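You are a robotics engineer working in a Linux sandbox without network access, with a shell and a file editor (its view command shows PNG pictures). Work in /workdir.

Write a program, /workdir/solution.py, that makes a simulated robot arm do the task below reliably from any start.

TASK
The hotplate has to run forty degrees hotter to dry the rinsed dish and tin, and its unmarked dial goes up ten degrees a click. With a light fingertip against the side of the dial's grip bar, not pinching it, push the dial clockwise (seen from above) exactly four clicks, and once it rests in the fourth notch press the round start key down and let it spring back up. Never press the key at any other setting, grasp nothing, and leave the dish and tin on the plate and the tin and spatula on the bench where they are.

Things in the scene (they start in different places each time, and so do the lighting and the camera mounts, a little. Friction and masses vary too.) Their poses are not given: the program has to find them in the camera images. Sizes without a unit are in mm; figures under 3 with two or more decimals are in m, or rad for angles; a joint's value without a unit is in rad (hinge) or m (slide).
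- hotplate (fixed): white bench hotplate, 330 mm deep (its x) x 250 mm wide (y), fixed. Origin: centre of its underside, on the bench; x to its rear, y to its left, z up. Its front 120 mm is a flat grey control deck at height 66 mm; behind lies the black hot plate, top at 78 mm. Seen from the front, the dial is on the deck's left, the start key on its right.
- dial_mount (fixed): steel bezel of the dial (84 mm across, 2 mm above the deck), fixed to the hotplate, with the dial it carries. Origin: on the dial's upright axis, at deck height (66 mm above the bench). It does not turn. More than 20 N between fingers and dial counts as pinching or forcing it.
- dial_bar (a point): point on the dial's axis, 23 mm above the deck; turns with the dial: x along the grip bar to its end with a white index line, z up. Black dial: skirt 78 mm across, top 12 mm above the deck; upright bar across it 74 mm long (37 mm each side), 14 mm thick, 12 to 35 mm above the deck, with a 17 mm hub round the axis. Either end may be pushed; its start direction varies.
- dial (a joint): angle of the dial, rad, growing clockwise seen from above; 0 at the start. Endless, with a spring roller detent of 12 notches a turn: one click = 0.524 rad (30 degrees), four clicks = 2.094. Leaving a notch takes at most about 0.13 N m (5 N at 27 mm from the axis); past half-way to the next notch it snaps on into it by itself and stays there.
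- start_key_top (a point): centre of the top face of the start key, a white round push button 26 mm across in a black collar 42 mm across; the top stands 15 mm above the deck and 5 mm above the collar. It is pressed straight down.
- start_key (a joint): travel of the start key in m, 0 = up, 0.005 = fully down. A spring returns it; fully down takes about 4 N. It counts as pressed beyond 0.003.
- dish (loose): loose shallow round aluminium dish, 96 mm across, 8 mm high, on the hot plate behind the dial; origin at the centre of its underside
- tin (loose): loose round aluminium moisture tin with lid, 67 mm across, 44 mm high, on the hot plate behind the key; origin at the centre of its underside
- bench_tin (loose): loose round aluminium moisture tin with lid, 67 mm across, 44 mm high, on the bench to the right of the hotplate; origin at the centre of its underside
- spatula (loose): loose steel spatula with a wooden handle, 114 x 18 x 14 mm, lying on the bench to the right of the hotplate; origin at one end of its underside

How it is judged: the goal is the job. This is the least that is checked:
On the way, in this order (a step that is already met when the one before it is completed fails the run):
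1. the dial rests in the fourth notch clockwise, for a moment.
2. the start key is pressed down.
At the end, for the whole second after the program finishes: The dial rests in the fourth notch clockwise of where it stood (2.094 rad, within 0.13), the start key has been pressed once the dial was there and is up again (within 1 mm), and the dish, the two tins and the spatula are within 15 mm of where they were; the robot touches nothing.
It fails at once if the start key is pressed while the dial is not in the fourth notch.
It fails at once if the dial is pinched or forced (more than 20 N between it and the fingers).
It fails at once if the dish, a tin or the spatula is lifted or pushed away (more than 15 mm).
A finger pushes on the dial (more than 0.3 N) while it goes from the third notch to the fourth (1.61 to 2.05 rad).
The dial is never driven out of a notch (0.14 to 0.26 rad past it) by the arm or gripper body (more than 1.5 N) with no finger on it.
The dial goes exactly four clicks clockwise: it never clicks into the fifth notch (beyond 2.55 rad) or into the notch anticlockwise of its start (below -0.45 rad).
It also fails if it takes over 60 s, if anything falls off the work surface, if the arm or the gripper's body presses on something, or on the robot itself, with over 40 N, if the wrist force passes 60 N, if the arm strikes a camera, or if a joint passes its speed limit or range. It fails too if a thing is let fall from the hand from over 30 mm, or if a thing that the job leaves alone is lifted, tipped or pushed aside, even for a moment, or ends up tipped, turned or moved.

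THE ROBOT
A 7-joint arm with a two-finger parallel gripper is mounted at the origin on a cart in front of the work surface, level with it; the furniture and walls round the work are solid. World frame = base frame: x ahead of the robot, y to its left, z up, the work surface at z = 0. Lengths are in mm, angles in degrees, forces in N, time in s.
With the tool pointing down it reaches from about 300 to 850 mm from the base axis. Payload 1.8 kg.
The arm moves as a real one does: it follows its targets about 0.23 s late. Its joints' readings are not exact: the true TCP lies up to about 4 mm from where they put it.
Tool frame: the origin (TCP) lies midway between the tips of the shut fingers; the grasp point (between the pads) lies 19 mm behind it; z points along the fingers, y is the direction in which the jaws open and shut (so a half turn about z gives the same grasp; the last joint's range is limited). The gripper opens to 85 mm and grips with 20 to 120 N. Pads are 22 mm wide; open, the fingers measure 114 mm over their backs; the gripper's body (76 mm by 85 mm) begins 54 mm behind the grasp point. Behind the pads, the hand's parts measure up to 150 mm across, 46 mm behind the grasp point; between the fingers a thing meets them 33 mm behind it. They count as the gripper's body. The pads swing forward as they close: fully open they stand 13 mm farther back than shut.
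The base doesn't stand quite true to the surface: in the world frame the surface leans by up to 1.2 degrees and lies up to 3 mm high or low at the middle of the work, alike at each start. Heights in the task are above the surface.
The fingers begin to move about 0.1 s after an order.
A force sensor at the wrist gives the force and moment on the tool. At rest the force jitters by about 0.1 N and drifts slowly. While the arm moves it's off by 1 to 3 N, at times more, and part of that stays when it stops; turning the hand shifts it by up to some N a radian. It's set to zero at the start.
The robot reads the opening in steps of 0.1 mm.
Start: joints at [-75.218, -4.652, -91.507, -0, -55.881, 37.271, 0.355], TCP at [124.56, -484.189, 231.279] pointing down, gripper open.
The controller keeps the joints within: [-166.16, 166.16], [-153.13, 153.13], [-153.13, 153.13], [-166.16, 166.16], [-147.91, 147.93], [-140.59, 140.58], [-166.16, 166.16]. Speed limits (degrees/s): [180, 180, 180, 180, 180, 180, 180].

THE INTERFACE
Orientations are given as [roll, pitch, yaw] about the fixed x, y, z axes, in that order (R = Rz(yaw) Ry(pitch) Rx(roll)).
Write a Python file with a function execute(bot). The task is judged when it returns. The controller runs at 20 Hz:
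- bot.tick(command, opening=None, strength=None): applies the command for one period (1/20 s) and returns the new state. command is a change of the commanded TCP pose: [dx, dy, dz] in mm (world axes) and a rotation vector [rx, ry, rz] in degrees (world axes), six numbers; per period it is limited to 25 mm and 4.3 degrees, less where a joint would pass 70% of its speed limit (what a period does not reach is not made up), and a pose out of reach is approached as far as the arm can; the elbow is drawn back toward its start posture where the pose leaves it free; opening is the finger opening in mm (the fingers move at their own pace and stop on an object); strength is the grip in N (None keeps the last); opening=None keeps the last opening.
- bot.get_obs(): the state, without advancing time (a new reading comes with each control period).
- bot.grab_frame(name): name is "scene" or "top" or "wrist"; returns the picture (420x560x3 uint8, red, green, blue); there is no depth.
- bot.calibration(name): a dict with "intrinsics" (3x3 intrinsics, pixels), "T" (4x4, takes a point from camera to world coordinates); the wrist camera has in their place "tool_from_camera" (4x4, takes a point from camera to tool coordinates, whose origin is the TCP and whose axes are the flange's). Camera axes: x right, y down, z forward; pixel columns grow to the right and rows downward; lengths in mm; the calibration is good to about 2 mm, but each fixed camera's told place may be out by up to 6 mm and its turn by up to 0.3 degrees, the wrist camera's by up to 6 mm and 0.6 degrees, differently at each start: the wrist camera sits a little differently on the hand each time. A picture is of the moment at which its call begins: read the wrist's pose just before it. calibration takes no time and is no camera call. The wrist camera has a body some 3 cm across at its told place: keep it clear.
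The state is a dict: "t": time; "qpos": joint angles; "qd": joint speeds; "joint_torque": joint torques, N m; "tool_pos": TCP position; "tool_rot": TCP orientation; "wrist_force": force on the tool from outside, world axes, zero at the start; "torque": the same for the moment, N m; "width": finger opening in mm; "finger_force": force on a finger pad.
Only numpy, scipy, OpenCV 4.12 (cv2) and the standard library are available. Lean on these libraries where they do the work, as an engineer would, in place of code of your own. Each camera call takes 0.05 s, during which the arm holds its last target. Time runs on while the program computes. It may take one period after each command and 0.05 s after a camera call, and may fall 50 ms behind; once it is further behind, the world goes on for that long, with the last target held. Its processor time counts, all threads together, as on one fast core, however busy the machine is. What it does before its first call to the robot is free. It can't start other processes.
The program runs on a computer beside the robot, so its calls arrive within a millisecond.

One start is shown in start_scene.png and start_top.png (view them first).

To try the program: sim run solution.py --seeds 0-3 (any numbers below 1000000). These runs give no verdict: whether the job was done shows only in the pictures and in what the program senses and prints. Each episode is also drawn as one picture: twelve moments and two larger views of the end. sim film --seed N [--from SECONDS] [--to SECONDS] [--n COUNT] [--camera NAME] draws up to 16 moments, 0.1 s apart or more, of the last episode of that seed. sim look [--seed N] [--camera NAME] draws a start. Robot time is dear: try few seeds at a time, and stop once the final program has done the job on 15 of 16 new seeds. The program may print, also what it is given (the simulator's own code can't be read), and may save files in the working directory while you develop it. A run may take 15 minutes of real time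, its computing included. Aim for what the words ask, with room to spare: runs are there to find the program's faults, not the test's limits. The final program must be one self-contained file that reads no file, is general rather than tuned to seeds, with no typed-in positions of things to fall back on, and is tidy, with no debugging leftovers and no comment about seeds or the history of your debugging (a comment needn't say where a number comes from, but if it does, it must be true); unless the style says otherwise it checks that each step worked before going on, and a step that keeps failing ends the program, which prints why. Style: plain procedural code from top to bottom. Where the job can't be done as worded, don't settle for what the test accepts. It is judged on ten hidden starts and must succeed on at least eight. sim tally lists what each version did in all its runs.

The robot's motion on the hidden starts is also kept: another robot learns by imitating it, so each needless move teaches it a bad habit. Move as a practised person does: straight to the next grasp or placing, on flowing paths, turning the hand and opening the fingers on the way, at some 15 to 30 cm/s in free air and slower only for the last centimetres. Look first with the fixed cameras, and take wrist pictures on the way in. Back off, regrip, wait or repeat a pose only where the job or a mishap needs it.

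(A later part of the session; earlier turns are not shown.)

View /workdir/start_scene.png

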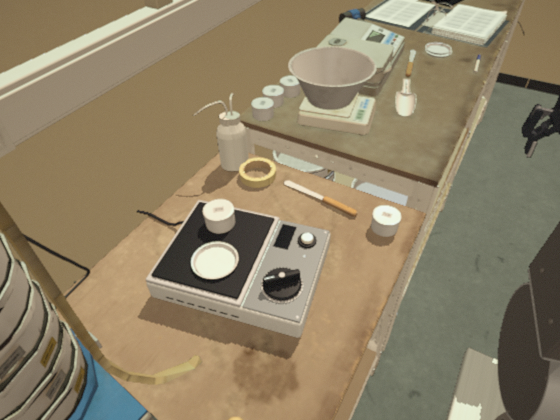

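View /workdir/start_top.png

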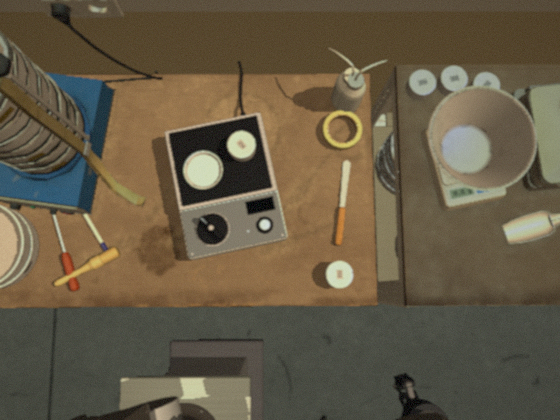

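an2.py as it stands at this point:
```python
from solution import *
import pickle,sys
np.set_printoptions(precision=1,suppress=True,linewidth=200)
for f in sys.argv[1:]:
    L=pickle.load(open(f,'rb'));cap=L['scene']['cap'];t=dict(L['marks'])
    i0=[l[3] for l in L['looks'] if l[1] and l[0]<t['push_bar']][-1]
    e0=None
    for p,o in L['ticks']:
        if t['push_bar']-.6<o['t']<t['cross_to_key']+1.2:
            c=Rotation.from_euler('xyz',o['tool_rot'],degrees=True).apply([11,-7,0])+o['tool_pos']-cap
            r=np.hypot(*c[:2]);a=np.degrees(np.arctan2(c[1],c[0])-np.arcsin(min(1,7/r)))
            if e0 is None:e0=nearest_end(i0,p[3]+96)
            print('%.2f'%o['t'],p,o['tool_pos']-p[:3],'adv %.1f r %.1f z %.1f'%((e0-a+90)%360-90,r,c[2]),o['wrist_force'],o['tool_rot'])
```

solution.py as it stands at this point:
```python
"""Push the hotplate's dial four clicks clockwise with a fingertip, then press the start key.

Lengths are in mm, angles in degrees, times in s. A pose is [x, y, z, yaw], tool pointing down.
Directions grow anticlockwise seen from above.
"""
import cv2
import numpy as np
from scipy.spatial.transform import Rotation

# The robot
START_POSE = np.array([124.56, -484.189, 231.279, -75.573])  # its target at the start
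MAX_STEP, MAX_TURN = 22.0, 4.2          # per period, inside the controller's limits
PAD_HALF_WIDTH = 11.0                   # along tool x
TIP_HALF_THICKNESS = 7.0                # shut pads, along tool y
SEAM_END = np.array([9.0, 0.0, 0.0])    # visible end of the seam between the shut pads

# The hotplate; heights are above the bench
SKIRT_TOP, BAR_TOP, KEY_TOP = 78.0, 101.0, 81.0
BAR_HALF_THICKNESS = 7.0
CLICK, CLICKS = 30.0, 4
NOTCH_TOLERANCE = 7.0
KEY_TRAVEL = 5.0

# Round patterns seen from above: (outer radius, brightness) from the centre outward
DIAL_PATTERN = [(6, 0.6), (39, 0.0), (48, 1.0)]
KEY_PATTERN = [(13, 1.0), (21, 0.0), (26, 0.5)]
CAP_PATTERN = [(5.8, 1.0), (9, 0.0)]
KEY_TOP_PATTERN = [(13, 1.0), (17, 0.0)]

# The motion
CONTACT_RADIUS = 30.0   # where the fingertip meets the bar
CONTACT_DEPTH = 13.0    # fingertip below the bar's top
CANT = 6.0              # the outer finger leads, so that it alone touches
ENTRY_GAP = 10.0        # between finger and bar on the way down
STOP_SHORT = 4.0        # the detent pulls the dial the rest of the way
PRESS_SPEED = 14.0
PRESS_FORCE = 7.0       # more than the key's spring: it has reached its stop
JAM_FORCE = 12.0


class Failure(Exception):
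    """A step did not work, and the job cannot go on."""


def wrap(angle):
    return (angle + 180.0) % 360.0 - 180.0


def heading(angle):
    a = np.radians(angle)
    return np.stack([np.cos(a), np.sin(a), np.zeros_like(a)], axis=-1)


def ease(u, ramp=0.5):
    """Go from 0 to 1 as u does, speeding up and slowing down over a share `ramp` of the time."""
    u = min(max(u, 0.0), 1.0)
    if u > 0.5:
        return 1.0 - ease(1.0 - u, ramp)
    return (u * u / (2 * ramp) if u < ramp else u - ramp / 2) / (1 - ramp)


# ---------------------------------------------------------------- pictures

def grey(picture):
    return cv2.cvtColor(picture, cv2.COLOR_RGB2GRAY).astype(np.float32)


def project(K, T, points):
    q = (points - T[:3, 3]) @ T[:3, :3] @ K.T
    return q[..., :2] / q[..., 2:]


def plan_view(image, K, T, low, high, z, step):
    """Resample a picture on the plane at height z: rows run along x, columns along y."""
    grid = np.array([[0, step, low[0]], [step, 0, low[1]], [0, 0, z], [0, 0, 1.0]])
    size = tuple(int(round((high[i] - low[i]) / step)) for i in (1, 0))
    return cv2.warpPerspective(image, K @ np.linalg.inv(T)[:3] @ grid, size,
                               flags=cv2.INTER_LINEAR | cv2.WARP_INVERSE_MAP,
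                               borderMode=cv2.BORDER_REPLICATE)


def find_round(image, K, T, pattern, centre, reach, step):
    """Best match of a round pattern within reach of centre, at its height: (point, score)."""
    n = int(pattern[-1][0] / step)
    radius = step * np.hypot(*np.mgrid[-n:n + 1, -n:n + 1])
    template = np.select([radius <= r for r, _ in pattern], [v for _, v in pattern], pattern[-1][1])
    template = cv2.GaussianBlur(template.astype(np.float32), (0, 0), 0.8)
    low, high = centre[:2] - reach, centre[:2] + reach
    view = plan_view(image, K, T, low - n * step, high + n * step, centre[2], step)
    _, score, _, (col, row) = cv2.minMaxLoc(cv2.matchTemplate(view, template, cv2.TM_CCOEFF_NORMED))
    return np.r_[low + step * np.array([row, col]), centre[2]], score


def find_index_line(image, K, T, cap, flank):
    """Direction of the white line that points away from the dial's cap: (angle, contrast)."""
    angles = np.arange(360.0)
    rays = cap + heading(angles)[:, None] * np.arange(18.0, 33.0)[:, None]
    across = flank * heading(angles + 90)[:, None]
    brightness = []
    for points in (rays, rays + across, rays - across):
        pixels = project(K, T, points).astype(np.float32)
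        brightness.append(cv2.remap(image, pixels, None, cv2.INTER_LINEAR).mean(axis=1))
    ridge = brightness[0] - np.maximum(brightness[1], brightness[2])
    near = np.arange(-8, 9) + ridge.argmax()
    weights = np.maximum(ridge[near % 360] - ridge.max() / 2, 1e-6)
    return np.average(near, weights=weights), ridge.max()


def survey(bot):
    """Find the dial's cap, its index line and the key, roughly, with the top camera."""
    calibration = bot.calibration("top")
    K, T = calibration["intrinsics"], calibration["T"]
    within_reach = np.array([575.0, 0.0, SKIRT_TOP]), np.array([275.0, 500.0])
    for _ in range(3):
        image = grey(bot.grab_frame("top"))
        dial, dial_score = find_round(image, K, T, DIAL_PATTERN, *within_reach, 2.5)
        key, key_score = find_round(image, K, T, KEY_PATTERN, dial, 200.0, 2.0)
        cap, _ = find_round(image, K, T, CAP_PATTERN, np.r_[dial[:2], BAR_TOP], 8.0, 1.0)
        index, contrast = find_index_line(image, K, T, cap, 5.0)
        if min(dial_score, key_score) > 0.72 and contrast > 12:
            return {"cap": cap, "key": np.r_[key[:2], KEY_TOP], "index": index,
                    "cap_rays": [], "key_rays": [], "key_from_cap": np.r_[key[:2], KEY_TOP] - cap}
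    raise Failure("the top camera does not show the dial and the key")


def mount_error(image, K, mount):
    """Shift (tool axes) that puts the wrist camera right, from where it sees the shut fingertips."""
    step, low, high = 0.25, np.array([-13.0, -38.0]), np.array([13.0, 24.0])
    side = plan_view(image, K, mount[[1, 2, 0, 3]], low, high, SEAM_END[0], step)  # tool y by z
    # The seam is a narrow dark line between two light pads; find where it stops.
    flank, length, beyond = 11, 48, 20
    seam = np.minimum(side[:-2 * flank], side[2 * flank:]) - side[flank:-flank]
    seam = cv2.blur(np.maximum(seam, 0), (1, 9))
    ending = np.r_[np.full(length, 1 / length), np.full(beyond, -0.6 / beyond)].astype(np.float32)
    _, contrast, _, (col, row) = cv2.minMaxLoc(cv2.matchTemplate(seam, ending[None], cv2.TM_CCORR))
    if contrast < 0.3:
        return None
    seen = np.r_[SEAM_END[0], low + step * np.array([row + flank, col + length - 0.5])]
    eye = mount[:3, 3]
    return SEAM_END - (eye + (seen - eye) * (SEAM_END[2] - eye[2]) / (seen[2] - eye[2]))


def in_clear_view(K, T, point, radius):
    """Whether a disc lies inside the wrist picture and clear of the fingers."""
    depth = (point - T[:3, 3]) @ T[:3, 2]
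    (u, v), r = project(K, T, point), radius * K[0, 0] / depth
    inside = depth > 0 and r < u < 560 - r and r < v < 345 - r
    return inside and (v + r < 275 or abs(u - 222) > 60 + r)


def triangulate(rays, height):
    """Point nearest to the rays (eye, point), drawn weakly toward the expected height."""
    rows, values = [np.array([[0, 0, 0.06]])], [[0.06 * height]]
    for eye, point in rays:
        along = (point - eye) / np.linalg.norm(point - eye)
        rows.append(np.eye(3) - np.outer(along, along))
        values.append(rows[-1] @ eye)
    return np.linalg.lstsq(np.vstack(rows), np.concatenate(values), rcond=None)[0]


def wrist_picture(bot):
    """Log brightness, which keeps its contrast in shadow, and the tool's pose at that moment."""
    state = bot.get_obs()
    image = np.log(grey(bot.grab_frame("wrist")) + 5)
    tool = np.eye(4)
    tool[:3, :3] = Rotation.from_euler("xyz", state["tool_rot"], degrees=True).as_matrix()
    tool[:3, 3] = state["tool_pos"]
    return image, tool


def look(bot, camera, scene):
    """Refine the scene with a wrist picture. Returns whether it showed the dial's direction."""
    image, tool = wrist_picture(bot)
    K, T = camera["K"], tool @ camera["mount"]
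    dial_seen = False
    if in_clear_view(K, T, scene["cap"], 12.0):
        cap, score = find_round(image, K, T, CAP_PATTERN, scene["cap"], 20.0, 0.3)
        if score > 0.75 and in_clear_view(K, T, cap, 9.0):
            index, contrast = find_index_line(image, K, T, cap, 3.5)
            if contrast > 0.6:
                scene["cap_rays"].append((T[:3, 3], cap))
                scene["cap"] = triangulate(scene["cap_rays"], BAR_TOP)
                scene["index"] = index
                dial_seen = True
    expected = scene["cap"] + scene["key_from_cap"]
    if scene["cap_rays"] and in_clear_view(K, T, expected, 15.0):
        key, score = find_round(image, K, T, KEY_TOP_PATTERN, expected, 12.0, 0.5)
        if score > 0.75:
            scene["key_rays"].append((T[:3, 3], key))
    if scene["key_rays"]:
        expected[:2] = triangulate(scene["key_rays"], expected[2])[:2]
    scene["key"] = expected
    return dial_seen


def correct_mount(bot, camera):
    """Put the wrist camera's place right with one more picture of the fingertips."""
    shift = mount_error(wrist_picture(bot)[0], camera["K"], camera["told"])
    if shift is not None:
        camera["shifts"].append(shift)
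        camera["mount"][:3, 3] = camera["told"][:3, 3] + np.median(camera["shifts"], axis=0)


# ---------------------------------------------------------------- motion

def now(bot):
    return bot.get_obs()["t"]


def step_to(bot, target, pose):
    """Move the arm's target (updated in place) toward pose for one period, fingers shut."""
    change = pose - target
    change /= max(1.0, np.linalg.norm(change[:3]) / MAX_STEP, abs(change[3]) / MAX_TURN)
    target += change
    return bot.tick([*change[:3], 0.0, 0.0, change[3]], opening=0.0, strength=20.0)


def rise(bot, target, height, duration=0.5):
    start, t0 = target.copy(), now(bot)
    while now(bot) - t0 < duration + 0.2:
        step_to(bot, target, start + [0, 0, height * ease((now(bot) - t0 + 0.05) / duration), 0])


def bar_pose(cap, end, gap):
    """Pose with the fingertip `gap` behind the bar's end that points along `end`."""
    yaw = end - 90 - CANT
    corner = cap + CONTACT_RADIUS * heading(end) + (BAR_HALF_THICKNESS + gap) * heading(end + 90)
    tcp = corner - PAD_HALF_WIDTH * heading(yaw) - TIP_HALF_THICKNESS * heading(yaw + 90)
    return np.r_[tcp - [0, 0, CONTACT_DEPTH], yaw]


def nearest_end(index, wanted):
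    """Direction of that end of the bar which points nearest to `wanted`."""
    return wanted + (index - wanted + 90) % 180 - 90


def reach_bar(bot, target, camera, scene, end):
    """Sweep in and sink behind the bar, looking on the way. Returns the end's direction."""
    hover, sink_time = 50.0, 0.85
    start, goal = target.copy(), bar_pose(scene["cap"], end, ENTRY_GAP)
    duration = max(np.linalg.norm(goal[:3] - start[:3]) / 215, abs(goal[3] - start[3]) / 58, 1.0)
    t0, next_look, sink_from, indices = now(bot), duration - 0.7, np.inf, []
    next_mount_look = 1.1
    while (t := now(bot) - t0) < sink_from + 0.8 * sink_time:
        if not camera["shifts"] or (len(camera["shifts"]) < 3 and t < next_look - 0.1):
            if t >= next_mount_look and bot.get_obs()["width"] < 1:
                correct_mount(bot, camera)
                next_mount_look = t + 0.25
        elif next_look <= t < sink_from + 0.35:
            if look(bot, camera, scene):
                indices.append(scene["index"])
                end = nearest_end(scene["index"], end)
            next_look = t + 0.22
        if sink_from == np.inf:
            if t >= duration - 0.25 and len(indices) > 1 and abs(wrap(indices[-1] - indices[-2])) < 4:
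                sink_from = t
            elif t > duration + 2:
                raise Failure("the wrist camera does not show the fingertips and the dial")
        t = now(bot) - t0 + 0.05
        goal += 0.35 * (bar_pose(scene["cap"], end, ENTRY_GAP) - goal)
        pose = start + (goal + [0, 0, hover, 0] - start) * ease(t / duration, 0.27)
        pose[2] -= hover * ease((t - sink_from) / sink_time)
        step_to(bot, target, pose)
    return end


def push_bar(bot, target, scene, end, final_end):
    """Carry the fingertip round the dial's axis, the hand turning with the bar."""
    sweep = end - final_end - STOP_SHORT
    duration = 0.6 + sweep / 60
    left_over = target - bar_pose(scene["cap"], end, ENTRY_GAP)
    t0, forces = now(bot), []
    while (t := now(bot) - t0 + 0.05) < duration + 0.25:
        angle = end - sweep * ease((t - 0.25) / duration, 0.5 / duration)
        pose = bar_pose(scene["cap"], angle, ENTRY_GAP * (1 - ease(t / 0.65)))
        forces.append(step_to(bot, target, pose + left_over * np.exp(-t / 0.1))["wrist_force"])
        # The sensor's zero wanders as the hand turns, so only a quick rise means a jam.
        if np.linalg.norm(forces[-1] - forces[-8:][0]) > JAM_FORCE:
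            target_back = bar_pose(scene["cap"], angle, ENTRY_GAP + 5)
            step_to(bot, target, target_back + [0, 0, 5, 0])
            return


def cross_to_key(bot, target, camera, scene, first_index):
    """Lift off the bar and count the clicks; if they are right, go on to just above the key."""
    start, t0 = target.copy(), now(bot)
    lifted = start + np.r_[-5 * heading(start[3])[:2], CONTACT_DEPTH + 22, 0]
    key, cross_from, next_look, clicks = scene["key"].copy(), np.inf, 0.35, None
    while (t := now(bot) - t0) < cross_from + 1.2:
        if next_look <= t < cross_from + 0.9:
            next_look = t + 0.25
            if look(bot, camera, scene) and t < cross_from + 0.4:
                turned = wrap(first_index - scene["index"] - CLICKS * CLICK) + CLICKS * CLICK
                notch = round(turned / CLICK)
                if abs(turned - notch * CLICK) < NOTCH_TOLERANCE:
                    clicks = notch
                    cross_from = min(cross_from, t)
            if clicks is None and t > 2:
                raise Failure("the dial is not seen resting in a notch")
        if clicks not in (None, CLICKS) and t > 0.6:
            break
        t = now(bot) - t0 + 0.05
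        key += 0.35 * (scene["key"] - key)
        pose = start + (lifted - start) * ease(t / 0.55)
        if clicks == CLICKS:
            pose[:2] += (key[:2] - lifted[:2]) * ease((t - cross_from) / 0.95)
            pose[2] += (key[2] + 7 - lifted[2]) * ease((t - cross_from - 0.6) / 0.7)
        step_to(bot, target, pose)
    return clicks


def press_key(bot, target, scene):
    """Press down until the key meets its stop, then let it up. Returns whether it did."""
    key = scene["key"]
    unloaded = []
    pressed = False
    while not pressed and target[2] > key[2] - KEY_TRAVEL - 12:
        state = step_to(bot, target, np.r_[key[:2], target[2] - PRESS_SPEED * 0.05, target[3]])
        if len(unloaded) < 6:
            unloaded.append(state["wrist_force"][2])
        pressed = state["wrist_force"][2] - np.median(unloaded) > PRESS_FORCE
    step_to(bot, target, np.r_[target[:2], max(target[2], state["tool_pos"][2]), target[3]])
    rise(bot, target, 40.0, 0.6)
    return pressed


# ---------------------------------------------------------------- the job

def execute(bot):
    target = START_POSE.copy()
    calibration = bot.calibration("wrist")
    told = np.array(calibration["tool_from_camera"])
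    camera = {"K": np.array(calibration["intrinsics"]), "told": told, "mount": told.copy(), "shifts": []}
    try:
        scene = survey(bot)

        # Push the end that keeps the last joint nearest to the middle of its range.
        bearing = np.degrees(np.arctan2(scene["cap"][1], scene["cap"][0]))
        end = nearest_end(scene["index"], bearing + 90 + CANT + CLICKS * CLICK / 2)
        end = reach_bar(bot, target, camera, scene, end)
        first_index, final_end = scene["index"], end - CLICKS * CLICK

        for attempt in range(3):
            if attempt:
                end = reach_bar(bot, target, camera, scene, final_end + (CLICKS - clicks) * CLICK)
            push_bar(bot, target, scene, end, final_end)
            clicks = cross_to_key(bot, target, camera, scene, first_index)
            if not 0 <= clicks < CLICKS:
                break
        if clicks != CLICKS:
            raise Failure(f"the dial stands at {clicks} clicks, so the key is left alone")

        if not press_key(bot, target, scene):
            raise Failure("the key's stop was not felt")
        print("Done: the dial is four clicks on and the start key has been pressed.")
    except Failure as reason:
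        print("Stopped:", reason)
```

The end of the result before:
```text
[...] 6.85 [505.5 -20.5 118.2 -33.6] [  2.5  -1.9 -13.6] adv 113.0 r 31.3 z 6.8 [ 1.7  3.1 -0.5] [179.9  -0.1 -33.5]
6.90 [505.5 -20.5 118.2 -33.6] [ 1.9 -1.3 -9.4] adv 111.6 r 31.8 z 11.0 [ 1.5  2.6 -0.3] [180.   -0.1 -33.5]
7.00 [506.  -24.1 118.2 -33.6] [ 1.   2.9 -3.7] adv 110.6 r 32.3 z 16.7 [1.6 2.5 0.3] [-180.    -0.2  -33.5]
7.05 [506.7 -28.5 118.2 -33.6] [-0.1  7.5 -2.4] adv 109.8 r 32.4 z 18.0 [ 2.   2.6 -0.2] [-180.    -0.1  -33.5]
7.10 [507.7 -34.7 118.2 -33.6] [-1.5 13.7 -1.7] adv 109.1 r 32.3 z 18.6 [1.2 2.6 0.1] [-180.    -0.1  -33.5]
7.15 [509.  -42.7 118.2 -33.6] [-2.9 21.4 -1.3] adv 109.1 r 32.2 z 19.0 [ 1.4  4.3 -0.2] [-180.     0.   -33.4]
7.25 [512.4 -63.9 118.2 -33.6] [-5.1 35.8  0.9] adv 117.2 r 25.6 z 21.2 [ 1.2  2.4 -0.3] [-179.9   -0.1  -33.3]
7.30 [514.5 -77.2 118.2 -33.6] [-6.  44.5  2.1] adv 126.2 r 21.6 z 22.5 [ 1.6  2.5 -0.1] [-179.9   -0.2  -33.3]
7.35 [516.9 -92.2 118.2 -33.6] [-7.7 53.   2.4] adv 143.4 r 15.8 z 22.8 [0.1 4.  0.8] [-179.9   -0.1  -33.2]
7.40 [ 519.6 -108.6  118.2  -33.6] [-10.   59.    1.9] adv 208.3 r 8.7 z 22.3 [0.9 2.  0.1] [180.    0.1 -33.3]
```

```bash
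cd /workdir; python3 - <<'E'
s=open('solution.py').read()
def rep(a,b):
    global s
    assert s.count(a)==1,a
    s=s.replace(a,b)
def between(a,b,new):
    global s
    s=s[:s.index(a)]+new+s[s.index(b):]
rep("CONTACT_DEPTH = 13.0 ","CONTACT_DEPTH = 11.5 ")
rep("STOP_SHORT = 4.0        # the detent pulls the dial the rest of the way\n","ARRIVED = 4.5           # this near the push's end, the dial is past half-way to its notch\n")
rep('''def in_clear_view(K, T, point, radius):''','''def bar_top(scene):
    """The dial's axis at the bar's top. The seen and the stated height are about equally good."""
    return np.r_[scene["cap"][:2], (scene["cap"][2] + BAR_TOP) / 2]


def in_clear_view(K, T, point, radius):''')
rep('in_clear_view(K, T, scene["cap"], 12.0)','in_clear_view(K, T, scene["cap"], 6.0)')
rep('in_clear_view(K, T, cap, 9.0)','in_clear_view(K, T, cap, 6.0)')
rep('''expected = scene["cap"] + scene["key_from_cap"]''','''expected = bar_top(scene) + scene["key_from_cap"]''')
s=s.replace('bar_pose(scene["cap"],','bar_pose(scene,')
rep("def bar_pose(cap, end, gap):","def bar_pose(scene, end, gap):")
rep("    corner = cap + CONTACT_RADIUS * heading(end) + (BAR_HALF_THICKNESS + gap) * heading(end + 90)\n",
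"    corner = (bar_top(scene) + CONTACT_RADIUS * heading(end)\n              + (BAR_HALF_THICKNESS + gap) * heading(end + 90))\n")
between("def push_bar","def cross_to_key",'''def push_bar(bot, target, scene, end, final_end):
    """Carry the fingertip round the dial's axis, the hand turning with the bar."""
    sweep = end - final_end
    duration = 0.5 + sweep / 60
    final = bar_pose(scene, final_end, 0.0)
    left_over = target - bar_pose(scene, end, ENTRY_GAP)
    t0, forces = now(bot), []
    while (t := now(bot) - t0 + 0.05) < duration + 0.9:
        angle = end - sweep * ease((t - 0.25) / duration, 0.5 / duration)
        pose = bar_pose(scene, angle, ENTRY_GAP * (1 - ease(t / 0.65)))
        state = step_to(bot, target, pose + left_over * np.exp(-t / 0.1))
        if t > duration + 0.2 and (final[:3] - state["tool_pos"]) @ heading(final[3]) < ARRIVED:
            return
        # The sensor's zero wanders as the hand turns, so only a quick rise means a jam.
        forces = forces[-7:] + [state["wrist_force"]]
        if np.linalg.norm(forces[-1] - forces[0]) > JAM_FORCE:
            print("The dial resists; easing off.")
            step_to(bot, target, np.r_[state["tool_pos"] - 2 * heading(target[3]), target[3]])
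            return


''')
between("def press_key","# ---------------------------------------------------------------- the job",'''def press_key(bot, target, scene):
    """Press down to the key's stop and let it up. Returns whether its spring and stop were felt."""
    key = scene["key"]
    heights, forces, at_stop = [], [], False
    while not at_stop and target[2] > key[2] - KEY_TRAVEL - 12:
        state = step_to(bot, target, np.r_[key[:2], target[2] - PRESS_SPEED * 0.05, target[3]])
        heights.append(state["tool_pos"][2])
        forces.append(state["wrist_force"][2])
        load = np.array(forces) - np.median(forces[:8])
        at_stop = load[-1] > PRESS_FORCE
    step_to(bot, target, np.r_[target[:2], heights[-1], target[3]])
    rise(bot, target, 30.0)
    above_stop = np.array(heights) - heights[-1]
    on_spring = load[(above_stop > 1) & (above_stop < 3.5)]
    return at_stop and on_spring.size > 0 and on_spring.mean() > 0.8


''')
between("def rise","def bar_pose",'''def shift_height(bot, target, change):
    start, t0 = target.copy(), now(bot)
    while (t := now(bot) - t0 + 0.05) < 0.8:
        step_to(bot, target, start + [0, 0, change * ease(t / 0.5), 0])


''')
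rep("    rise(bot, target, 30.0)","    shift_height(bot, target, 30.0)")
rep('''        if not press_key(bot, target, scene):
            raise Failure("the key's stop was not felt")
''','''        if not press_key(bot, target, scene):
            look(bot, camera, scene)
            shift_height(bot, target, scene["key"][2] + KEY_CLEARANCE - target[2])
            if not press_key(bot, target, scene):
                raise Failure("the key was not felt to go down to its stop")
''')
rep("key[2] + 7 - lifted[2]","key[2] + KEY_CLEARANCE - lifted[2]")
rep("PRESS_SPEED = 14.0\n","KEY_CLEARANCE = 5.0     # the slow press starts this far above the key\nPRESS_SPEED = 14.0\n")
rep("(more than the key's spring: it has reached its stop" if False else "PRESS_FORCE = 7.0 ","PRESS_FORCE = 6.5 ")
open('solution.py','w').write(s)
E
sed -i "s/'rise'/'shift_height'/" hooks.py
cat > sm.py <<'E'
from solution import *
import pickle,sys
np.set_printoptions(precision=1,suppress=True,linewidth=220)
for f in sys.argv[1:]:
    L=pickle.load(open(f,'rb'));cap=L['scene']['cap'];t=dict(L['marks'])
    lk=[l for l in L['looks'] if l[1]]
    pre=[l for l in lk if l[0]<t['push_bar']];post=[l for l in lk if l[0]>t['push_bar']];i0=pre[-1][3]
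    A=[];e0=None
    for p,o in L['ticks']:
        if t['push_bar']-.3<o['t']<t['cross_to_key']+1.2:
            c=Rotation.from_euler('xyz',o['tool_rot'],degrees=True).apply([11,-7,0])+o['tool_pos']-cap
            r=np.hypot(*c[:2]);a=np.degrees(np.arctan2(c[1],c[0])-np.arcsin(min(1,7/r)))
            if e0 is None:e0=nearest_end(i0,p[3]+96)
            A.append([o['t'],(e0-a+90)%360-90,r,c[2],o['tool_pos'][2],*o['wrist_force']])
    A=np.array(A);dn=A[A[:,3]<2];pu=A[(A[:,1]>0)&(A[:,0]<t['cross_to_key'])]
    F=pu[:,5:];jf=np.linalg.norm(F[7:]-F[:-7],axis=1).max()
    K=np.array([[o['tool_pos'][2],o['wrist_force'][2]] for p,o in L['ticks'] if o['t']>t['press_key']])
    ld=K[:,1]-np.median(K[:8,1]);i=np.argmax(ld>PRESS_FORCE);ab=K[:i,0]-K[i,0]
    q=np.array([o['qpos'] for p,o in L['ticks']])
    print(f[-10:-4],'n',len(L['marks']),len(pre),len(post),'key',len(L['scene']['key_rays']),'idx %.0f top err %.1f'%(i0%360,wrap(L['survey']['index']-i0)),'turned',np.array([(i0-l[3])%360 for l in post[:2]]),
     'entry %.0f peak %.1f r %.0f-%.0f z %.1f-%.1f jump %.1f'%(dn[0,1],dn[:,1].max(),pu[:,2].min(),pu[:,2].max(),pu[:,4].min(),pu[:,4].max(),jf),'cap',cap,'keyz %.1f stop %.1f spring %.1f F %.1f'%(L['scene']['key'][2],K[:,0].min(),ld[:i][(ab>1)&(ab<3.5)].mean(),ld.max()),'q7 %.0f'%abs(q[:,6]).max(),np.median(L['camera']['shifts'],0)[:2],'T %.1f'%L['ticks'][-1][1]['t'])
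E
mkdir -p old; mv data/r* old; cat solution.py hooks.py > dev.py; sim run dev.py --seeds 2-7 | grep -E "^seed.*:|peaks|Done|Stop|resist|Error|data/"; python3 sm.py data/r*
```

```text
seed 2: ran (10.9 s)
  peaks (forces smoothed over 0.04 s; joint_speed as a share of its limit): {'wrist_N': 14.16, 'joint_speed': 0.33}
    Done: the dial is four clicks on and the start key has been pressed.
    data/r1799214748237480524.pkl
seed 3: ran (10.75 s)
  peaks (forces smoothed over 0.04 s; joint_speed as a share of its limit): {'wrist_N': 11.91, 'joint_speed': 0.35}
    Done: the dial is four clicks on and the start key has been pressed.
    data/r1799214743801068396.pkl
seed 4: ran (11.4 s)
  peaks (forces smoothed over 0.04 s; joint_speed as a share of its limit): {'wrist_N': 12.77, 'joint_speed': 0.34}
    Done: the dial is four clicks on and the start key has been pressed.
    data/r1799214746056831810.pkl
seed 5: ran (11.15 s)
  peaks (forces smoothed over 0.04 s; joint_speed as a share of its limit): {'wrist_N': 13.73, 'joint_speed': 0.33}
    Done: the dial is four clicks on and the start key has been pressed.
    data/r1799214744914097051.pkl
seed 6: ran (11.0 s)
  peaks (forces smoothed over 0.04 s; joint_speed as a share of its limit): {'wrist_N': 13.76, 'joint_speed': 0.35}
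    Done: the dial is four clicks on and the start key has been pressed.
    data/r1799214760489122393.pkl
seed 7: ran (11.8 s)
  peaks (forces smoothed over 0.04 s; joint_speed as a share of its limit): {'wrist_N': 13.57, 'joint_speed': 0.35}
    Done: the dial is four clicks on and the start key has been pressed.
    data/r1799214763040844735.pkl
seed 2 drawn, picture: /workdir/pics/film_15_2.png
seed 3 drawn, picture: /workdir/pics/film_15_3.png
seed 4 drawn, picture: /workdir/pics/film_15_4.png
seed 5 drawn, picture: /workdir/pics/film_15_5.png
seed 6 drawn, picture: /workdir/pics/film_15_6.png
seed 7 drawn, picture: /workdir/pics/film_15_7.png
068396 n 5 3 2 key 2 idx 304 top err 0.8 turned [119.8 120.1] entry -18 peak 117.6 r 30-32 z 84.2-85.2 jump 8.1 cap [483.6 -94.8  97. ] keyz 79.0 stop 73.9 spring 2.5 F 12.0 q7 84 [0.8 0.2] T 9.4
097051 n 5 3 3 key 4 idx 274 top err 0.0 turned [118.9 119.1] entry -19 peak 115.4 r 29-32 z 83.6-84.6 jump 9.7 cap [556.7 -26.2  98.8] keyz 79.9 stop 73.2 spring 2.8 F 14.8 q7 120 [-5.5 -1.8] T 9.8
831810 n 5 3 2 key 2 idx 291 top err -0.9 turned [119.2 119.6] entry -20 peak 115.9 r 30-32 z 83.3-84.3 jump 7.6 cap [576.9 -41.8  99.7] keyz 80.4 stop 73.4 spring 3.2 F 13.2 q7 103 [-2.9 -0.4] T 10.1
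480524 n 5 3 3 key 4 idx 270 top err 1.3 turned [120.  118.6] entry -18 peak 116.4 r 30-32 z 85.1-86.1 jump 8.9 cap [515.7 -61.4  96.6] keyz 78.8 stop 73.2 spring 2.6 F 15.0 q7 120 [ 4.1 -0.9] T 9.6
122393 n 5 3 2 key 2 idx 327 top err 1.5 turned [119.7 119.2] entry -16 peak 117.0 r 30-32 z 85.4-87.8 jump 7.6 cap [530.9 -72.9  97.6] keyz 79.3 stop 73.8 spring 3.1 F 14.5 q7 65 [ 2.3 -1.2] T 9.7
844735 n 5 3 4 key 3 idx 47 top err -0.2 turned [120.7 120.3] entry -18 peak 119.4 r 28-31 z 86.0-87.3 jump 6.1 cap [543.7 -14.6  97.5] keyz 79.3 stop 72.9 spring 3.0 F 14.1 q7 136 [1.  2.1] T 10.5
```

```bash
cd /workdir; python3 an2.py data/r*097051.pkl
```

View /workdir/pics/film_15_5.png

```text
2.95 [524.   -6.4 137.1  -1.2] [-15.1 -13.8   4.2] adv -56.4 r 38.4 z 42.6 [-0.3 -2.2  0.3] [-180.     0.1   -3.6]
3.00 [524.8  -5.3 134.6  -1.1] [-12.  -11.5   6.2] adv -48.6 r 36.3 z 42.0 [-0.9 -3.3  0.2] [-180.     0.1   -3. ]
3.05 [525.   -4.9 131.7  -1.1] [-9.  -9.   8.3] adv -41.5 r 35.0 z 41.2 [-1.3 -2.6 -0.7] [-180.     0.1   -2.5]
3.10 [525.1  -4.7 128.3  -1. ] [-6.1 -6.5 10.5] adv -34.7 r 34.2 z 40.0 [-1.4 -2.   0.5] [-180.    0.   -2.]
3.20 [525.2  -4.3 119.6  -1.3] [-3.8 -3.4 14.8] adv -27.9 r 34.9 z 35.7 [-0.5 -2.8  0.9] [-180.     0.1   -1.5]
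3.25 [525.3  -4.1 114.2  -1.4] [-3.9 -2.6 17.7] adv -27.0 r 35.7 z 33.2 [-2.2 -2.2  0.7] [-180.     0.3   -1.4]
3.30 [525.4  -4.  108.4  -1.5] [-2.3 -2.  21.5] adv -24.0 r 35.2 z 31.1 [-2.2 -2.3  1.5] [-180.     0.2   -1.3]
3.35 [525.4  -3.9 103.1  -1.6] [ 1.  -1.6 24.8] adv -18.4 r 33.5 z 29.2 [-0.9 -2.   1. ] [-180.    -0.2   -1.2]
3.40 [525.5  -3.8  98.6  -1.6] [ 3.4 -1.4 26.1] adv -14.3 r 32.4 z 26.0 [-1.1 -2.6  0.6] [180.   -0.5  -1.3]
3.45 [525.5  -3.7  94.7  -1.7] [ 3.3 -1.2 24.6] adv -14.3 r 32.7 z 20.6 [-2.3 -2.9  0.5] [180.   -0.4  -1.4]
3.50 [525.5  -3.7  91.6  -1.7] [ 1.7 -0.9 21.3] adv -16.7 r 33.8 z 14.1 [-2.3 -2.8 -0.8] [180.   -0.2  -1.4]
3.55 [525.5  -3.7  89.1  -1.7] [ 0.3 -0.7 17.7] adv -18.7 r 34.7 z 8.1 [-1.4 -3.2 -0.4] [180.    0.   -1.5]
3.60 [525.6  -3.7  87.9  -1.7] [-0.3 -0.6 13.9] adv -19.4 r 35.1 z 3.1 [-2.3 -1.7 -0.8] [180.    0.1  -1.6]
3.65 [526.   -3.6  87.1  -1.7] [-0.6 -0.5 10.7] adv -19.3 r 35.1 z -0.9 [-1.6 -1.5 -1.3] [180.    0.1  -1.6]
3.70 [526.6  -3.6  86.7  -1.7] [-1.2 -0.4  8. ] adv -19.1 r 35.2 z -4.1 [-1.2 -1.9 -0.5] [180.    0.1  -1.6]
3.75 [527.4  -3.5  86.4  -1.7] [-1.9 -0.4  5.9] adv -18.9 r 35.2 z -6.5 [-1.5 -2.8 -0.6] [180.    0.1  -1.6]
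3.80 [528.5  -3.5  86.2  -1.7] [-2.7 -0.4  4.3] adv -18.4 r 35.1 z -8.2 [-1.4 -2.8 -0.4] [180.    0.   -1.7]
3.85 [529.8  -3.3  86.1  -1.9] [-3.5 -0.5  3.2] adv -17.5 r 34.9 z -9.4 [-1.7 -2.9 -0.6] [180.    0.   -1.7]
3.90 [531.5  -3.   86.1  -2.3] [-4.5 -0.8  2.3] adv -16.4 r 34.5 z -10.3 [-1.3 -2.  -0.6] [180.   -0.   -1.7]
3.95 [533.1  -2.6  86.   -3.1] [-5.9 -1.   1. ] adv -16.2 r 34.6 z -11.7 [-1.8 -2.3  0.4] [180.    0.   -1.8]
4.00 [534.6  -2.2  86.   -4.1] [-7.8 -1.3 -0.7] adv -16.6 r 34.8 z -13.5 [-0.8 -2.2 -0.1] [180.    0.2  -1.9]
4.05 [535.9  -1.6  86.   -5.5] [-9.4 -1.6 -2.4] adv -16.8 r 35.1 z -15.2 [-1.5 -2.6 -0. ] [180.    0.3  -2.3]
4.10 [537.2  -1.1  86.   -7.1] [-9.4 -1.9 -3. ] adv -14.5 r 34.5 z -15.8 [-2.4 -2.3 -0.5] [180.    0.3  -2.8]
4.15 [538.4  -0.5  86.   -9.1] [-7.8 -2.2 -2.4] adv -9.7 r 33.3 z -15.2 [-2.1 -2.4 -0.4] [180.    0.1  -3.6]
4.20 [539.6   0.2  86.  -11.3] [-6.1 -2.4 -1.6] adv -4.4 r 32.3 z -14.3 [-1.4 -2.4  0.4] [180.   -0.   -4.6]
4.25 [540.7   0.9  86.  -13.9] [-5.5 -2.7 -1.2] adv -0.9 r 31.8 z -14.0 [-0.8 -1.6  0.6] [180.   -0.1  -5.8]
4.30 [542.1   1.6  86.  -16.7] [-6.  -2.9 -1.3] adv 0.8 r 31.7 z -14.1 [-3.1 -2.4  1.6] [180.   -0.   -7.4]
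4.35 [543.5   2.3  86.  -19.7] [-7.6 -3.1 -1.6] adv 1.0 r 31.8 z -14.4 [-3.  -2.1  2.4] [180.    0.2  -9.2]
4.40 [545.    2.9  86.  -22.7] [-9.  -3.2 -1.7] adv 1.4 r 31.8 z -14.5 [-4.1 -2.6  3.3] [179.9   0.3 -11.3]
4.45 [546.5   3.4  86.  -25.7] [-10.3  -3.1  -1.7] adv 2.1 r 31.8 z -14.6 [-5.8 -1.4  5. ] [179.8   0.5 -13.7]
4.50 [548.    3.9  86.  -28.7] [-10.8  -2.8  -1.7] adv 4.3 r 31.8 z -14.6 [-6.3 -1.   4.1] [179.8   0.5 -16.3]
4.55 [549.6   4.2  86.  -31.7] [-10.1  -2.1  -1.7] adv 8.9 r 31.7 z -14.6 [-5.6 -0.8  2.7] [179.9   0.4 -18.9]
4.60 [551.1   4.5  86.  -34.7] [-8.9 -1.6 -1.8] adv 14.1 r 31.6 z -14.6 [-2.2  0.6  0.3] [179.9   0.2 -21.7]
4.65 [552.7   4.7  86.  -37.7] [-7.8 -1.6 -1.9] adv 19.3 r 31.2 z -14.6 [-0.6 -0.3 -0.8] [180.    0.  -24.6]
4.70 [554.3   4.9  86.  -40.7] [-7.3 -1.5 -1.8] adv 23.6 r 30.9 z -14.5 [-1.1 -1.3 -0.2] [-180.    -0.   -27.5]
4.75 [555.9   4.9  86.  -43.7] [-7.3 -1.1 -1.7] adv 26.5 r 30.9 z -14.5 [-1.5  0.4  0.2] [-180.    -0.   -30.4]
4.80 [557.5   4.9  86.  -46.7] [-7.5 -0.7 -1.8] adv 29.3 r 30.9 z -14.5 [-2.1 -0.8 -1.4] [180.   -0.  -33.4]
4.85 [559.1   4.7  86.  -49.7] [-8.6 -0.2 -1.9] adv 30.3 r 30.7 z -14.7 [-4.3  1.7  1.2] [179.9   0.1 -36.4]
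4.90 [560.7   4.5  86.  -52.7] [-9.8  0.6 -1.9] adv 30.9 r 30.7 z -14.7 [-4.5  3.   2.4] [179.8   0.3 -39.3]
4.95 [562.3   4.2  86.  -55.7] [-10.9   1.4  -1.9] adv 31.7 r 30.6 z -14.8 [-6.1  4.3  3.8] [179.7   0.4 -42.3]
5.00 [563.8   3.9  86.  -58.7] [-10.5   2.   -1.9] adv 35.3 r 30.6 z -14.7 [-5.1  3.9  2.4] [179.7   0.3 -45.3]
5.05 [565.4   3.4  86.  -61.7] [-8.9  2.  -1.8] adv 41.2 r 30.7 z -14.6 [-2.4  3.2  0.8] [179.9   0.2 -48.3]
5.10 [566.9   2.9  86.  -64.7] [-7.5  2.  -1.7] adv 46.5 r 30.8 z -14.5 [-0.4  1.7  0.3] [180.   -0.  -51.3]
5.15 [568.4   2.3  86.  -67.7] [-7.1  2.6 -1.8] adv 49.6 r 31.1 z -14.6 [0.8 0.4 0.5] [-180.    -0.   -54.2]
5.20 [569.8   1.6  86.  -70.7] [-7.3  3.5 -2. ] adv 51.5 r 31.3 z -14.7 [-0.1 -0.2 -0. ] [180.   -0.  -57.2]
5.25 [571.2   0.8  86.  -73.7] [-7.3  4.2 -2.1] adv 53.8 r 31.4 z -14.8 [-0.6  0.3  0.3] [180.    0.  -60.2]
5.30 [572.6  -0.   86.  -76.7] [-7.1  5.  -2.1] adv 56.2 r 31.6 z -14.9 [ 0.2 -1.  -1.1] [180.   -0.  -63.1]
5.35 [573.9  -0.9  86.  -79.7] [-7.   6.  -2.1] adv 58.1 r 32.0 z -14.9 [-0.   1.3 -0.9] [180.   0. -66.]
5.40 [575.2  -1.9  86.  -82.7] [-7.2  6.9 -2.1] adv 59.7 r 31.9 z -14.9 [-1.   2.7  0. ] [179.9   0.1 -69. ]
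5.45 [576.4  -2.9  86.  -85.7] [-7.7  8.1 -2.2] adv 60.6 r 31.9 z -15.0 [-1.9  5.1  0.4] [179.8   0.1 -72. ]
5.50 [577.5  -4.1  86.  -88.7] [-7.7  8.9 -2.1] adv 62.5 r 31.9 z -14.9 [-1.8  5.5  1.6] [179.8   0.1 -74.9]
5.55 [578.6  -5.2  86.  -91.7] [-6.8  9.  -2.1] adv 66.5 r 31.9 z -14.9 [ 0.5  3.4 -0. ] [179.9   0.1 -77.9]
5.60 [579.7  -6.4  86.  -94.7] [-5.9  8.8 -2. ] adv 70.7 r 31.9 z -14.8 [ 1.5  2.4 -0.3] [180.    0.  -80.9]
5.65 [580.6  -7.7  86.  -97.7] [-5.2  8.9 -2. ] adv 74.3 r 31.9 z -14.8 [-0.   1.5 -0.3] [-180.     0.   -83.9]
5.70 [ 581.5   -9.    86.  -100.7] [-4.9  8.9 -2. ] adv 77.8 r 31.5 z -14.8 [ 1.2 -0.1 -0.1] [-180.   -0.  -87.]
5.75 [ 582.4  -10.4   86.  -103.7] [-5.   8.9 -2.2] adv 81.0 r 30.9 z -15.0 [0.9 1.2 0. ] [180.  -0. -90.]
5.80 [ 583.1  -11.8   86.  -106.7] [-4.9  9.1 -2.3] adv 84.0 r 30.5 z -15.1 [ 0.7 -0.3  0.8] [180.  -0. -93.]
5.85 [ 583.8  -13.2   86.  -109.6] [-4.5  9.3 -2.4] adv 87.0 r 30.3 z -15.1 [ 1.9 -0.3  1.5] [180.  -0. -96.]
5.90 [ 584.3  -14.4   86.  -112.1] [-4.2  9.6 -2.3] adv 89.4 r 30.1 z -15.1 [0.3 3.2 1. ] [179.9   0.  -99. ]
5.95 [ 584.7  -15.5   86.  -114.4] [-3.9 10.4 -2.3] adv 90.6 r 30.1 z -15.1 [0.1 5.3 1.1] [ 179.9    0.1 -101.9]
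6.00 [ 585.1  -16.5   86.  -116.3] [-3.3 10.3 -2.3] adv 93.0 r 30.1 z -15.1 [1.6 4.2 0. ] [ 179.9    0.1 -104.7]
6.05 [ 585.3  -17.4   86.  -118. ] [-2.5  9.3 -2.3] adv 97.0 r 30.1 z -15.1 [ 2.5  2.1 -0. ] [ 180.     0.  -107.4]
6.10 [ 585.5  -18.1   86.  -119.3] [-1.8  8.4 -2.3] adv 100.4 r 30.1 z -15.0 [ 1.8  2.1 -0.3] [-180.     0.  -109.9]
6.15 [ 585.6  -18.6   86.  -120.4] [-1.3  7.7 -2.2] adv 103.0 r 30.1 z -15.0 [ 2.3  1.6 -0.4] [-179.9    0.  -112.1]
6.20 [ 585.7  -19.    86.  -121.1] [-0.9  6.9 -2.2] adv 105.5 r 30.0 z -15.0 [ 2.1  0.1 -0.3] [-179.9    0.  -114.1]
6.25 [ 585.8  -19.2   86.  -121.6] [-1.1  6.  -2.3] adv 108.0 r 29.4 z -15.0 [ 1.6 -0.  -0.4] [-180.    -0.  -115.9]
6.30 [ 585.8  -19.3   86.  -121.7] [-1.2  5.3 -2.4] adv 109.8 r 29.1 z -15.2 [ 1.1 -0.  -0.6] [ 180.    -0.  -117.3]
6.35 [ 585.8  -19.2   86.5 -121.7] [-1.1  4.6 -3. ] adv 111.0 r 29.0 z -15.2 [ 2.2 -0.3 -0.7] [ 180.    -0.  -118.5]
6.40 [ 586.   -19.    88.2 -121.7] [-1.1  3.9 -4.7] adv 112.0 r 28.9 z -15.2 [ 2.   0.2 -0.7] [ 180.    -0.  -119.4]
6.45 [ 586.2  -18.7   91.  -121.7] [-1.4  3.1 -7.2] adv 113.1 r 28.7 z -15.0 [ 2.   0.1 -0.8] [ 179.9   -0.  -120. ]
6.50 [ 586.5  -18.2   94.9 -121.7] [ -1.6   2.  -10.5] adv 114.3 r 28.8 z -14.4 [ 2.7 -0.3 -0.6] [ 179.9   -0.1 -120.5]
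6.55 [ 586.9  -17.6   99.8 -121.7] [ -1.4   0.8 -14.4] adv 115.1 r 29.3 z -13.4 [ 2.  -0.4 -0.6] [ 179.9   -0.1 -120.9]
6.60 [ 587.3  -16.8  105.6 -121.7] [ -1.4  -0.3 -18.9] adv 115.4 r 29.8 z -12.0 [ 2.1  0.1 -0.9] [ 179.9   -0.1 -121.1]
6.65 [ 587.7  -16.2  110.6 -121.7] [ -1.1  -1.1 -22. ] adv 115.2 r 30.4 z -10.2 [ 3.4  0.1 -0.5] [ 179.9   -0.  -121.3]
6.75 [ 586.8  -18.3  117.3 -121.7] [ -0.2   1.2 -20.6] adv 115.0 r 30.4 z -2.1 [ 1.9 -1.3 -0.3] [ 179.9   -0.1 -121.6]
6.80 [ 585.2  -21.8  118.9 -121.7] [  2.8   4.6 -17.1] adv 114.3 r 31.8 z 3.1 [ 2.  -0.6 -0.2] [-180.     0.  -121.6]
6.85 [ 582.7  -27.   119.5 -121.7] [  5.8   9.7 -13.1] adv 114.1 r 32.3 z 7.7 [ 3.2  0.7 -1.1] [-179.9    0.1 -121.6]
6.90 [ 579.5  -33.7  119.5 -121.7] [ 8.5 15.8 -9. ] adv 115.6 r 31.8 z 11.7 [ 2.3  0.8 -1. ] [-179.9    0.1 -121.7]
7.00 [ 571.   -51.6  119.5 -121.7] [14.8 28.  -3. ] adv 126.9 r 31.1 z 17.7 [ 2.4  0.3 -0.6] [-179.9    0.1 -121.7]
7.05 [ 565.7  -62.8  119.5 -121.7] [19.9 35.3 -0.1] adv 133.0 r 32.4 z 20.7 [2.6 0.7 0.2] [-179.7    0.2 -121.7]
7.10 [ 559.6  -75.5  119.5 -121.7] [24.5 42.7  2.3] adv 141.6 r 33.8 z 23.1 [2.7 1.3 0.6] [-179.6    0.2 -121.6]
7.15 [ 553.   -89.3  119.5 -121.7] [26.3 48.   3. ] adv 156.4 r 36.2 z 23.7 [0.8 0.9 0.9] [-179.7    0.1 -121.6]
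7.25 [ 543.6 -109.2  119.5 -121.7] [23.9 47.1  1.8] adv 179.7 r 50.1 z 22.5 [ 2.  -1.3  0.7] [-180.    -0.  -121.8]
7.30 [ 537.  -122.9  119.1 -121.7] [25.9 51.   2.4] adv 184.9 r 59.1 z 22.8 [ 1.7 -0.6  0.4] [-180.    -0.  -121.8]
7.35 [ 533.1 -131.1  118.1 -121.7] [25.7 49.4  3.9] adv 188.3 r 68.5 z 23.2 [2.7 1.4 0.4] [-179.9    0.1 -121.7]
7.40 [ 529.9 -137.8  116.3 -121.7] [23.5 44.1  5.9] adv 191.5 r 80.6 z 23.4 [ 2.7 -2.5  0.7] [-179.9    0.  -121.7]
```

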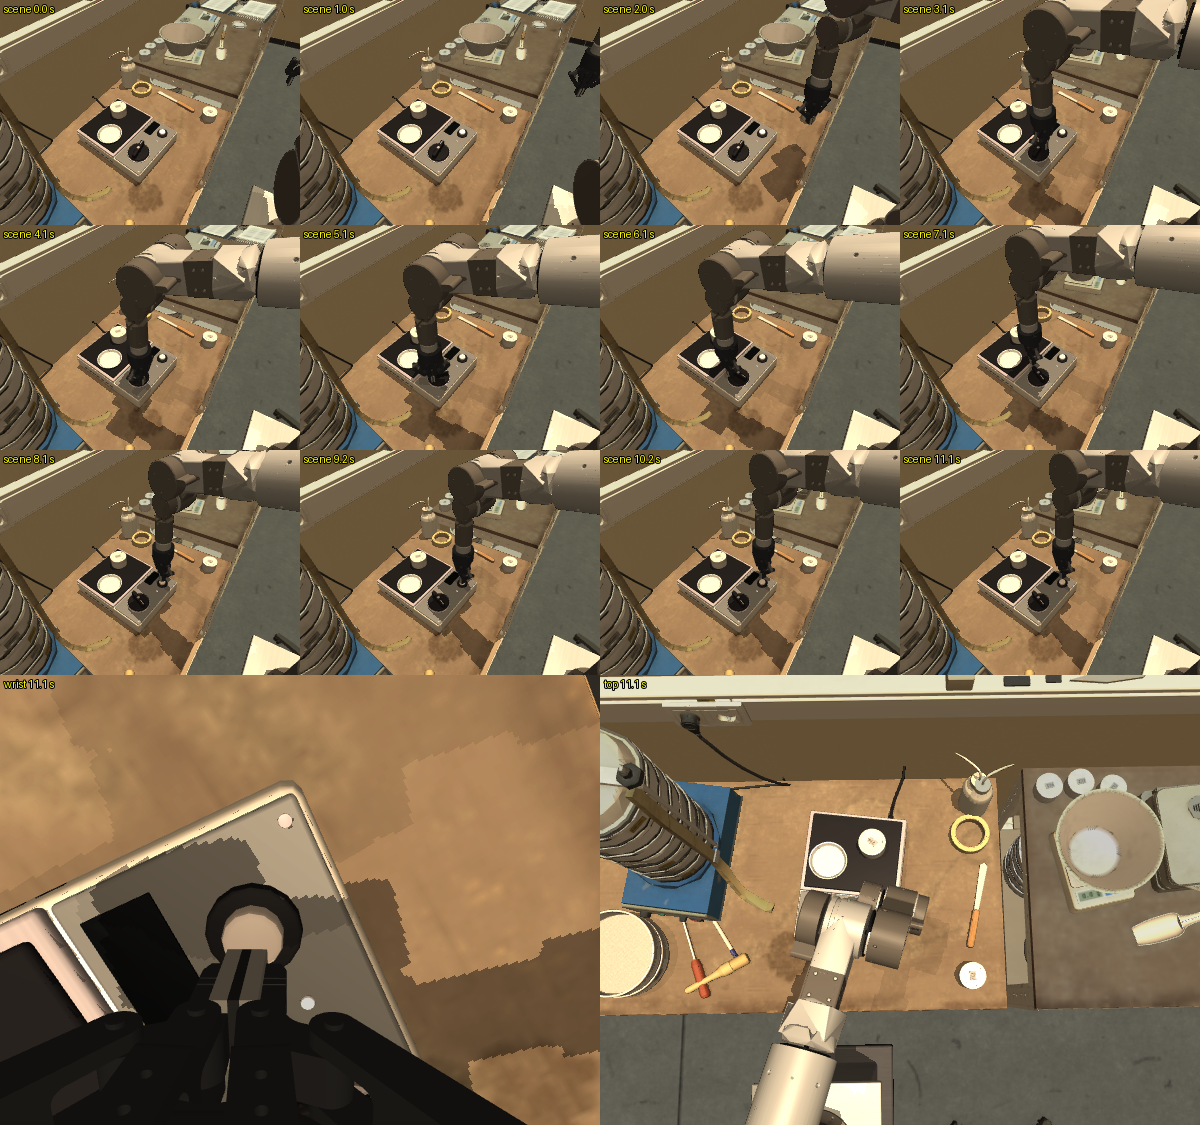

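```bash
cd /workdir; python3 - <<'E'
s=open('solution.py').read()
def rep(a,b):
    global s
    assert s.count(a)==1,a
    s=s.replace(a,b)
rep("JAM_FORCE = 12.0","JAM_FORCE = 14.0        # well above the detent's load, well below forcing the dial")
rep("CONTACT_DEPTH = 11.5 ","CONTACT_DEPTH = 11.0 ")
rep("PRESS_SPEED = 14.0","PRESS_SPEED = 13.0")
rep("    rows, values = [np.array([[0, 0, 0.06]])], [[0.06 * height]]\n","    weight = 0.12\n    rows, values = [np.array([[0, 0, weight]])], [[weight * height]]\n")
rep('''            return {"cap": cap, "key": np.r_[key[:2], KEY_TOP], "index": index,
                    "cap_rays": [], "key_rays": [], "key_from_cap": np.r_[key[:2], KEY_TOP] - cap}
''','''            key[2] = KEY_TOP
            return {"cap": cap, "index": index, "key": key, "key_from_cap": key - cap,
                    "cap_rays": [], "key_rays": []}
''')
rep('''    t0, next_look, sink_from, indices = now(bot), duration - 0.7, np.inf, []
    next_mount_look = 1.1
    while (t := now(bot) - t0) < sink_from + 0.8 * sink_time:
''','''    t0, sink_from, indices = now(bot), np.inf, []
    next_mount_look, next_look = 1.1, duration - 0.7
    while (t := now(bot) - t0) < sink_from + 0.8 * sink_time:
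        # Pictures: first of the shut fingertips, then of the dial as it comes into view.
''')
rep('''        if sink_from == np.inf:
''','''        # Go down only once two pictures agree on the bar's direction.
        if sink_from == np.inf:
''')
rep('''    """Lift off the bar and count the clicks; if they are right, go on to just above the key."""''','''    """Lift off the bar and return the clicks seen; if right, first go on to just above the key."""''')
rep('''        for attempt in range(3):
''','''        # Turn the dial; if it is then seen short of the fourth notch, push it the rest of the way.
        clicks = 0
        for attempt in range(3):
''')
rep('''        if not press_key(bot, target, scene):
            look''','''        # Press the key, once more if it was not felt to go down.
        if not press_key(bot, target, scene):
            look''')
open('solution.py','w').write(s)
E
mv data/r* old; cat solution.py hooks.py > dev.py; cp dev.py fault.py; cat >> fault.py <<'E'
_pb=push_bar;_pk=press_key;_c={'p':0,'k':0}
def push_bar(bot,target,scene,end,final_end):
    _c['p']+=1
    return _pb(bot,target,scene,end,final_end+(28 if _c['p']==1 else 0))
def press_key(bot,target,scene):
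    _c['k']+=1
    return _pk(bot,target,scene) and _c['k']>1
E
sim run fault.py --seeds 8
```

```text
seed 8: ran (17.0 s)
  peaks (forces smoothed over 0.04 s; joint_speed as a share of its limit): {'wrist_N': 12.72, 'joint_speed': 0.35}
  printed:
    Done: the dial is four clicks on and the start key has been pressed.
    survey [496.  -42.5 101. ] 347.2 [ 499.  -170.5   81. ] shifts [1.9 2.3 0. ] [1.9 2.3 0. ] [1.9 2.3 0. ]
    [('reach_bar', 0.05), ('push_bar', 3.65), ('cross_to_key', 5.9), ('reach_bar', 6.6), ('push_bar', 8.05), ('cross_to_key', 9.3), ('press_key', 10.9), ('shift_height', 12.2), ('shift_height', 13.0), ('press_key', 13.75), ('shift_height', 14.95)]
    2.00 False [496.  -42.5 101. ] 347.2 [ 499.  -170.5   81. ] 0
    2.25 False [496.  -42.5 101. ] 347.2 [ 499.  -170.5   81. ] 0
    2.50 False [496.  -42.5 101. ] 347.2 [ 499.  -170.5   81. ] 0
    2.75 True [501.8 -39.1 101. ] 347.4 [ 504.8 -167.1   81. ] 0
    3.00 True [501.7 -39.  101. ] 347.1 [ 504.7 -167.    81. ] 0
    3.25 True [501.7 -39.1 100.7] 346.9 [ 504.7 -167.1   80.9] 0
    6.35 True [501.5 -39.5  99.8] 256.6 [ 504.5 -167.5   80.4] 0
    6.60 True [501.3 -39.6  99.7] 256.8 [ 504.3 -167.6   80.4] 0
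    6.95 True [501.2 -39.7  99.6] 256.8 [ 504.2 -167.7   80.3] 0
    7.20 True [501.1 -39.8  99.6] 256.8 [ 504.1 -167.8   80.3] 0
    7.45 True [501.1 -39.8  99.6] 257.0 [ 504.1 -167.8   80.3] 0
    7.70 True [501.  -39.9  99.6] 257.2 [ 504.  -167.9   80.3] 0
    9.75 True [500.9 -39.9  99.4] 227.0 [ 503.9 -167.9   80.2] 0
    10.00 True [500.8 -39.9  99.3] 227.4 [ 503.8 -167.9   80.2] 0
    10.25 True [500.6 -40.   98.5] 226.8 [ 503.6 -168.    79.7] 0
    10.50 False [500.6 -40.   98.5] 226.8 [ 504.6 -170.    79.7] 1
    13.00 False [500.6 -40.   98.5] 226.8 [ 504.6 -170.    79.7] 1
    data/r1799214846428305679.pkl
seed 8 drawn, picture: /workdir/pics/film_16_8.png
1 run
```

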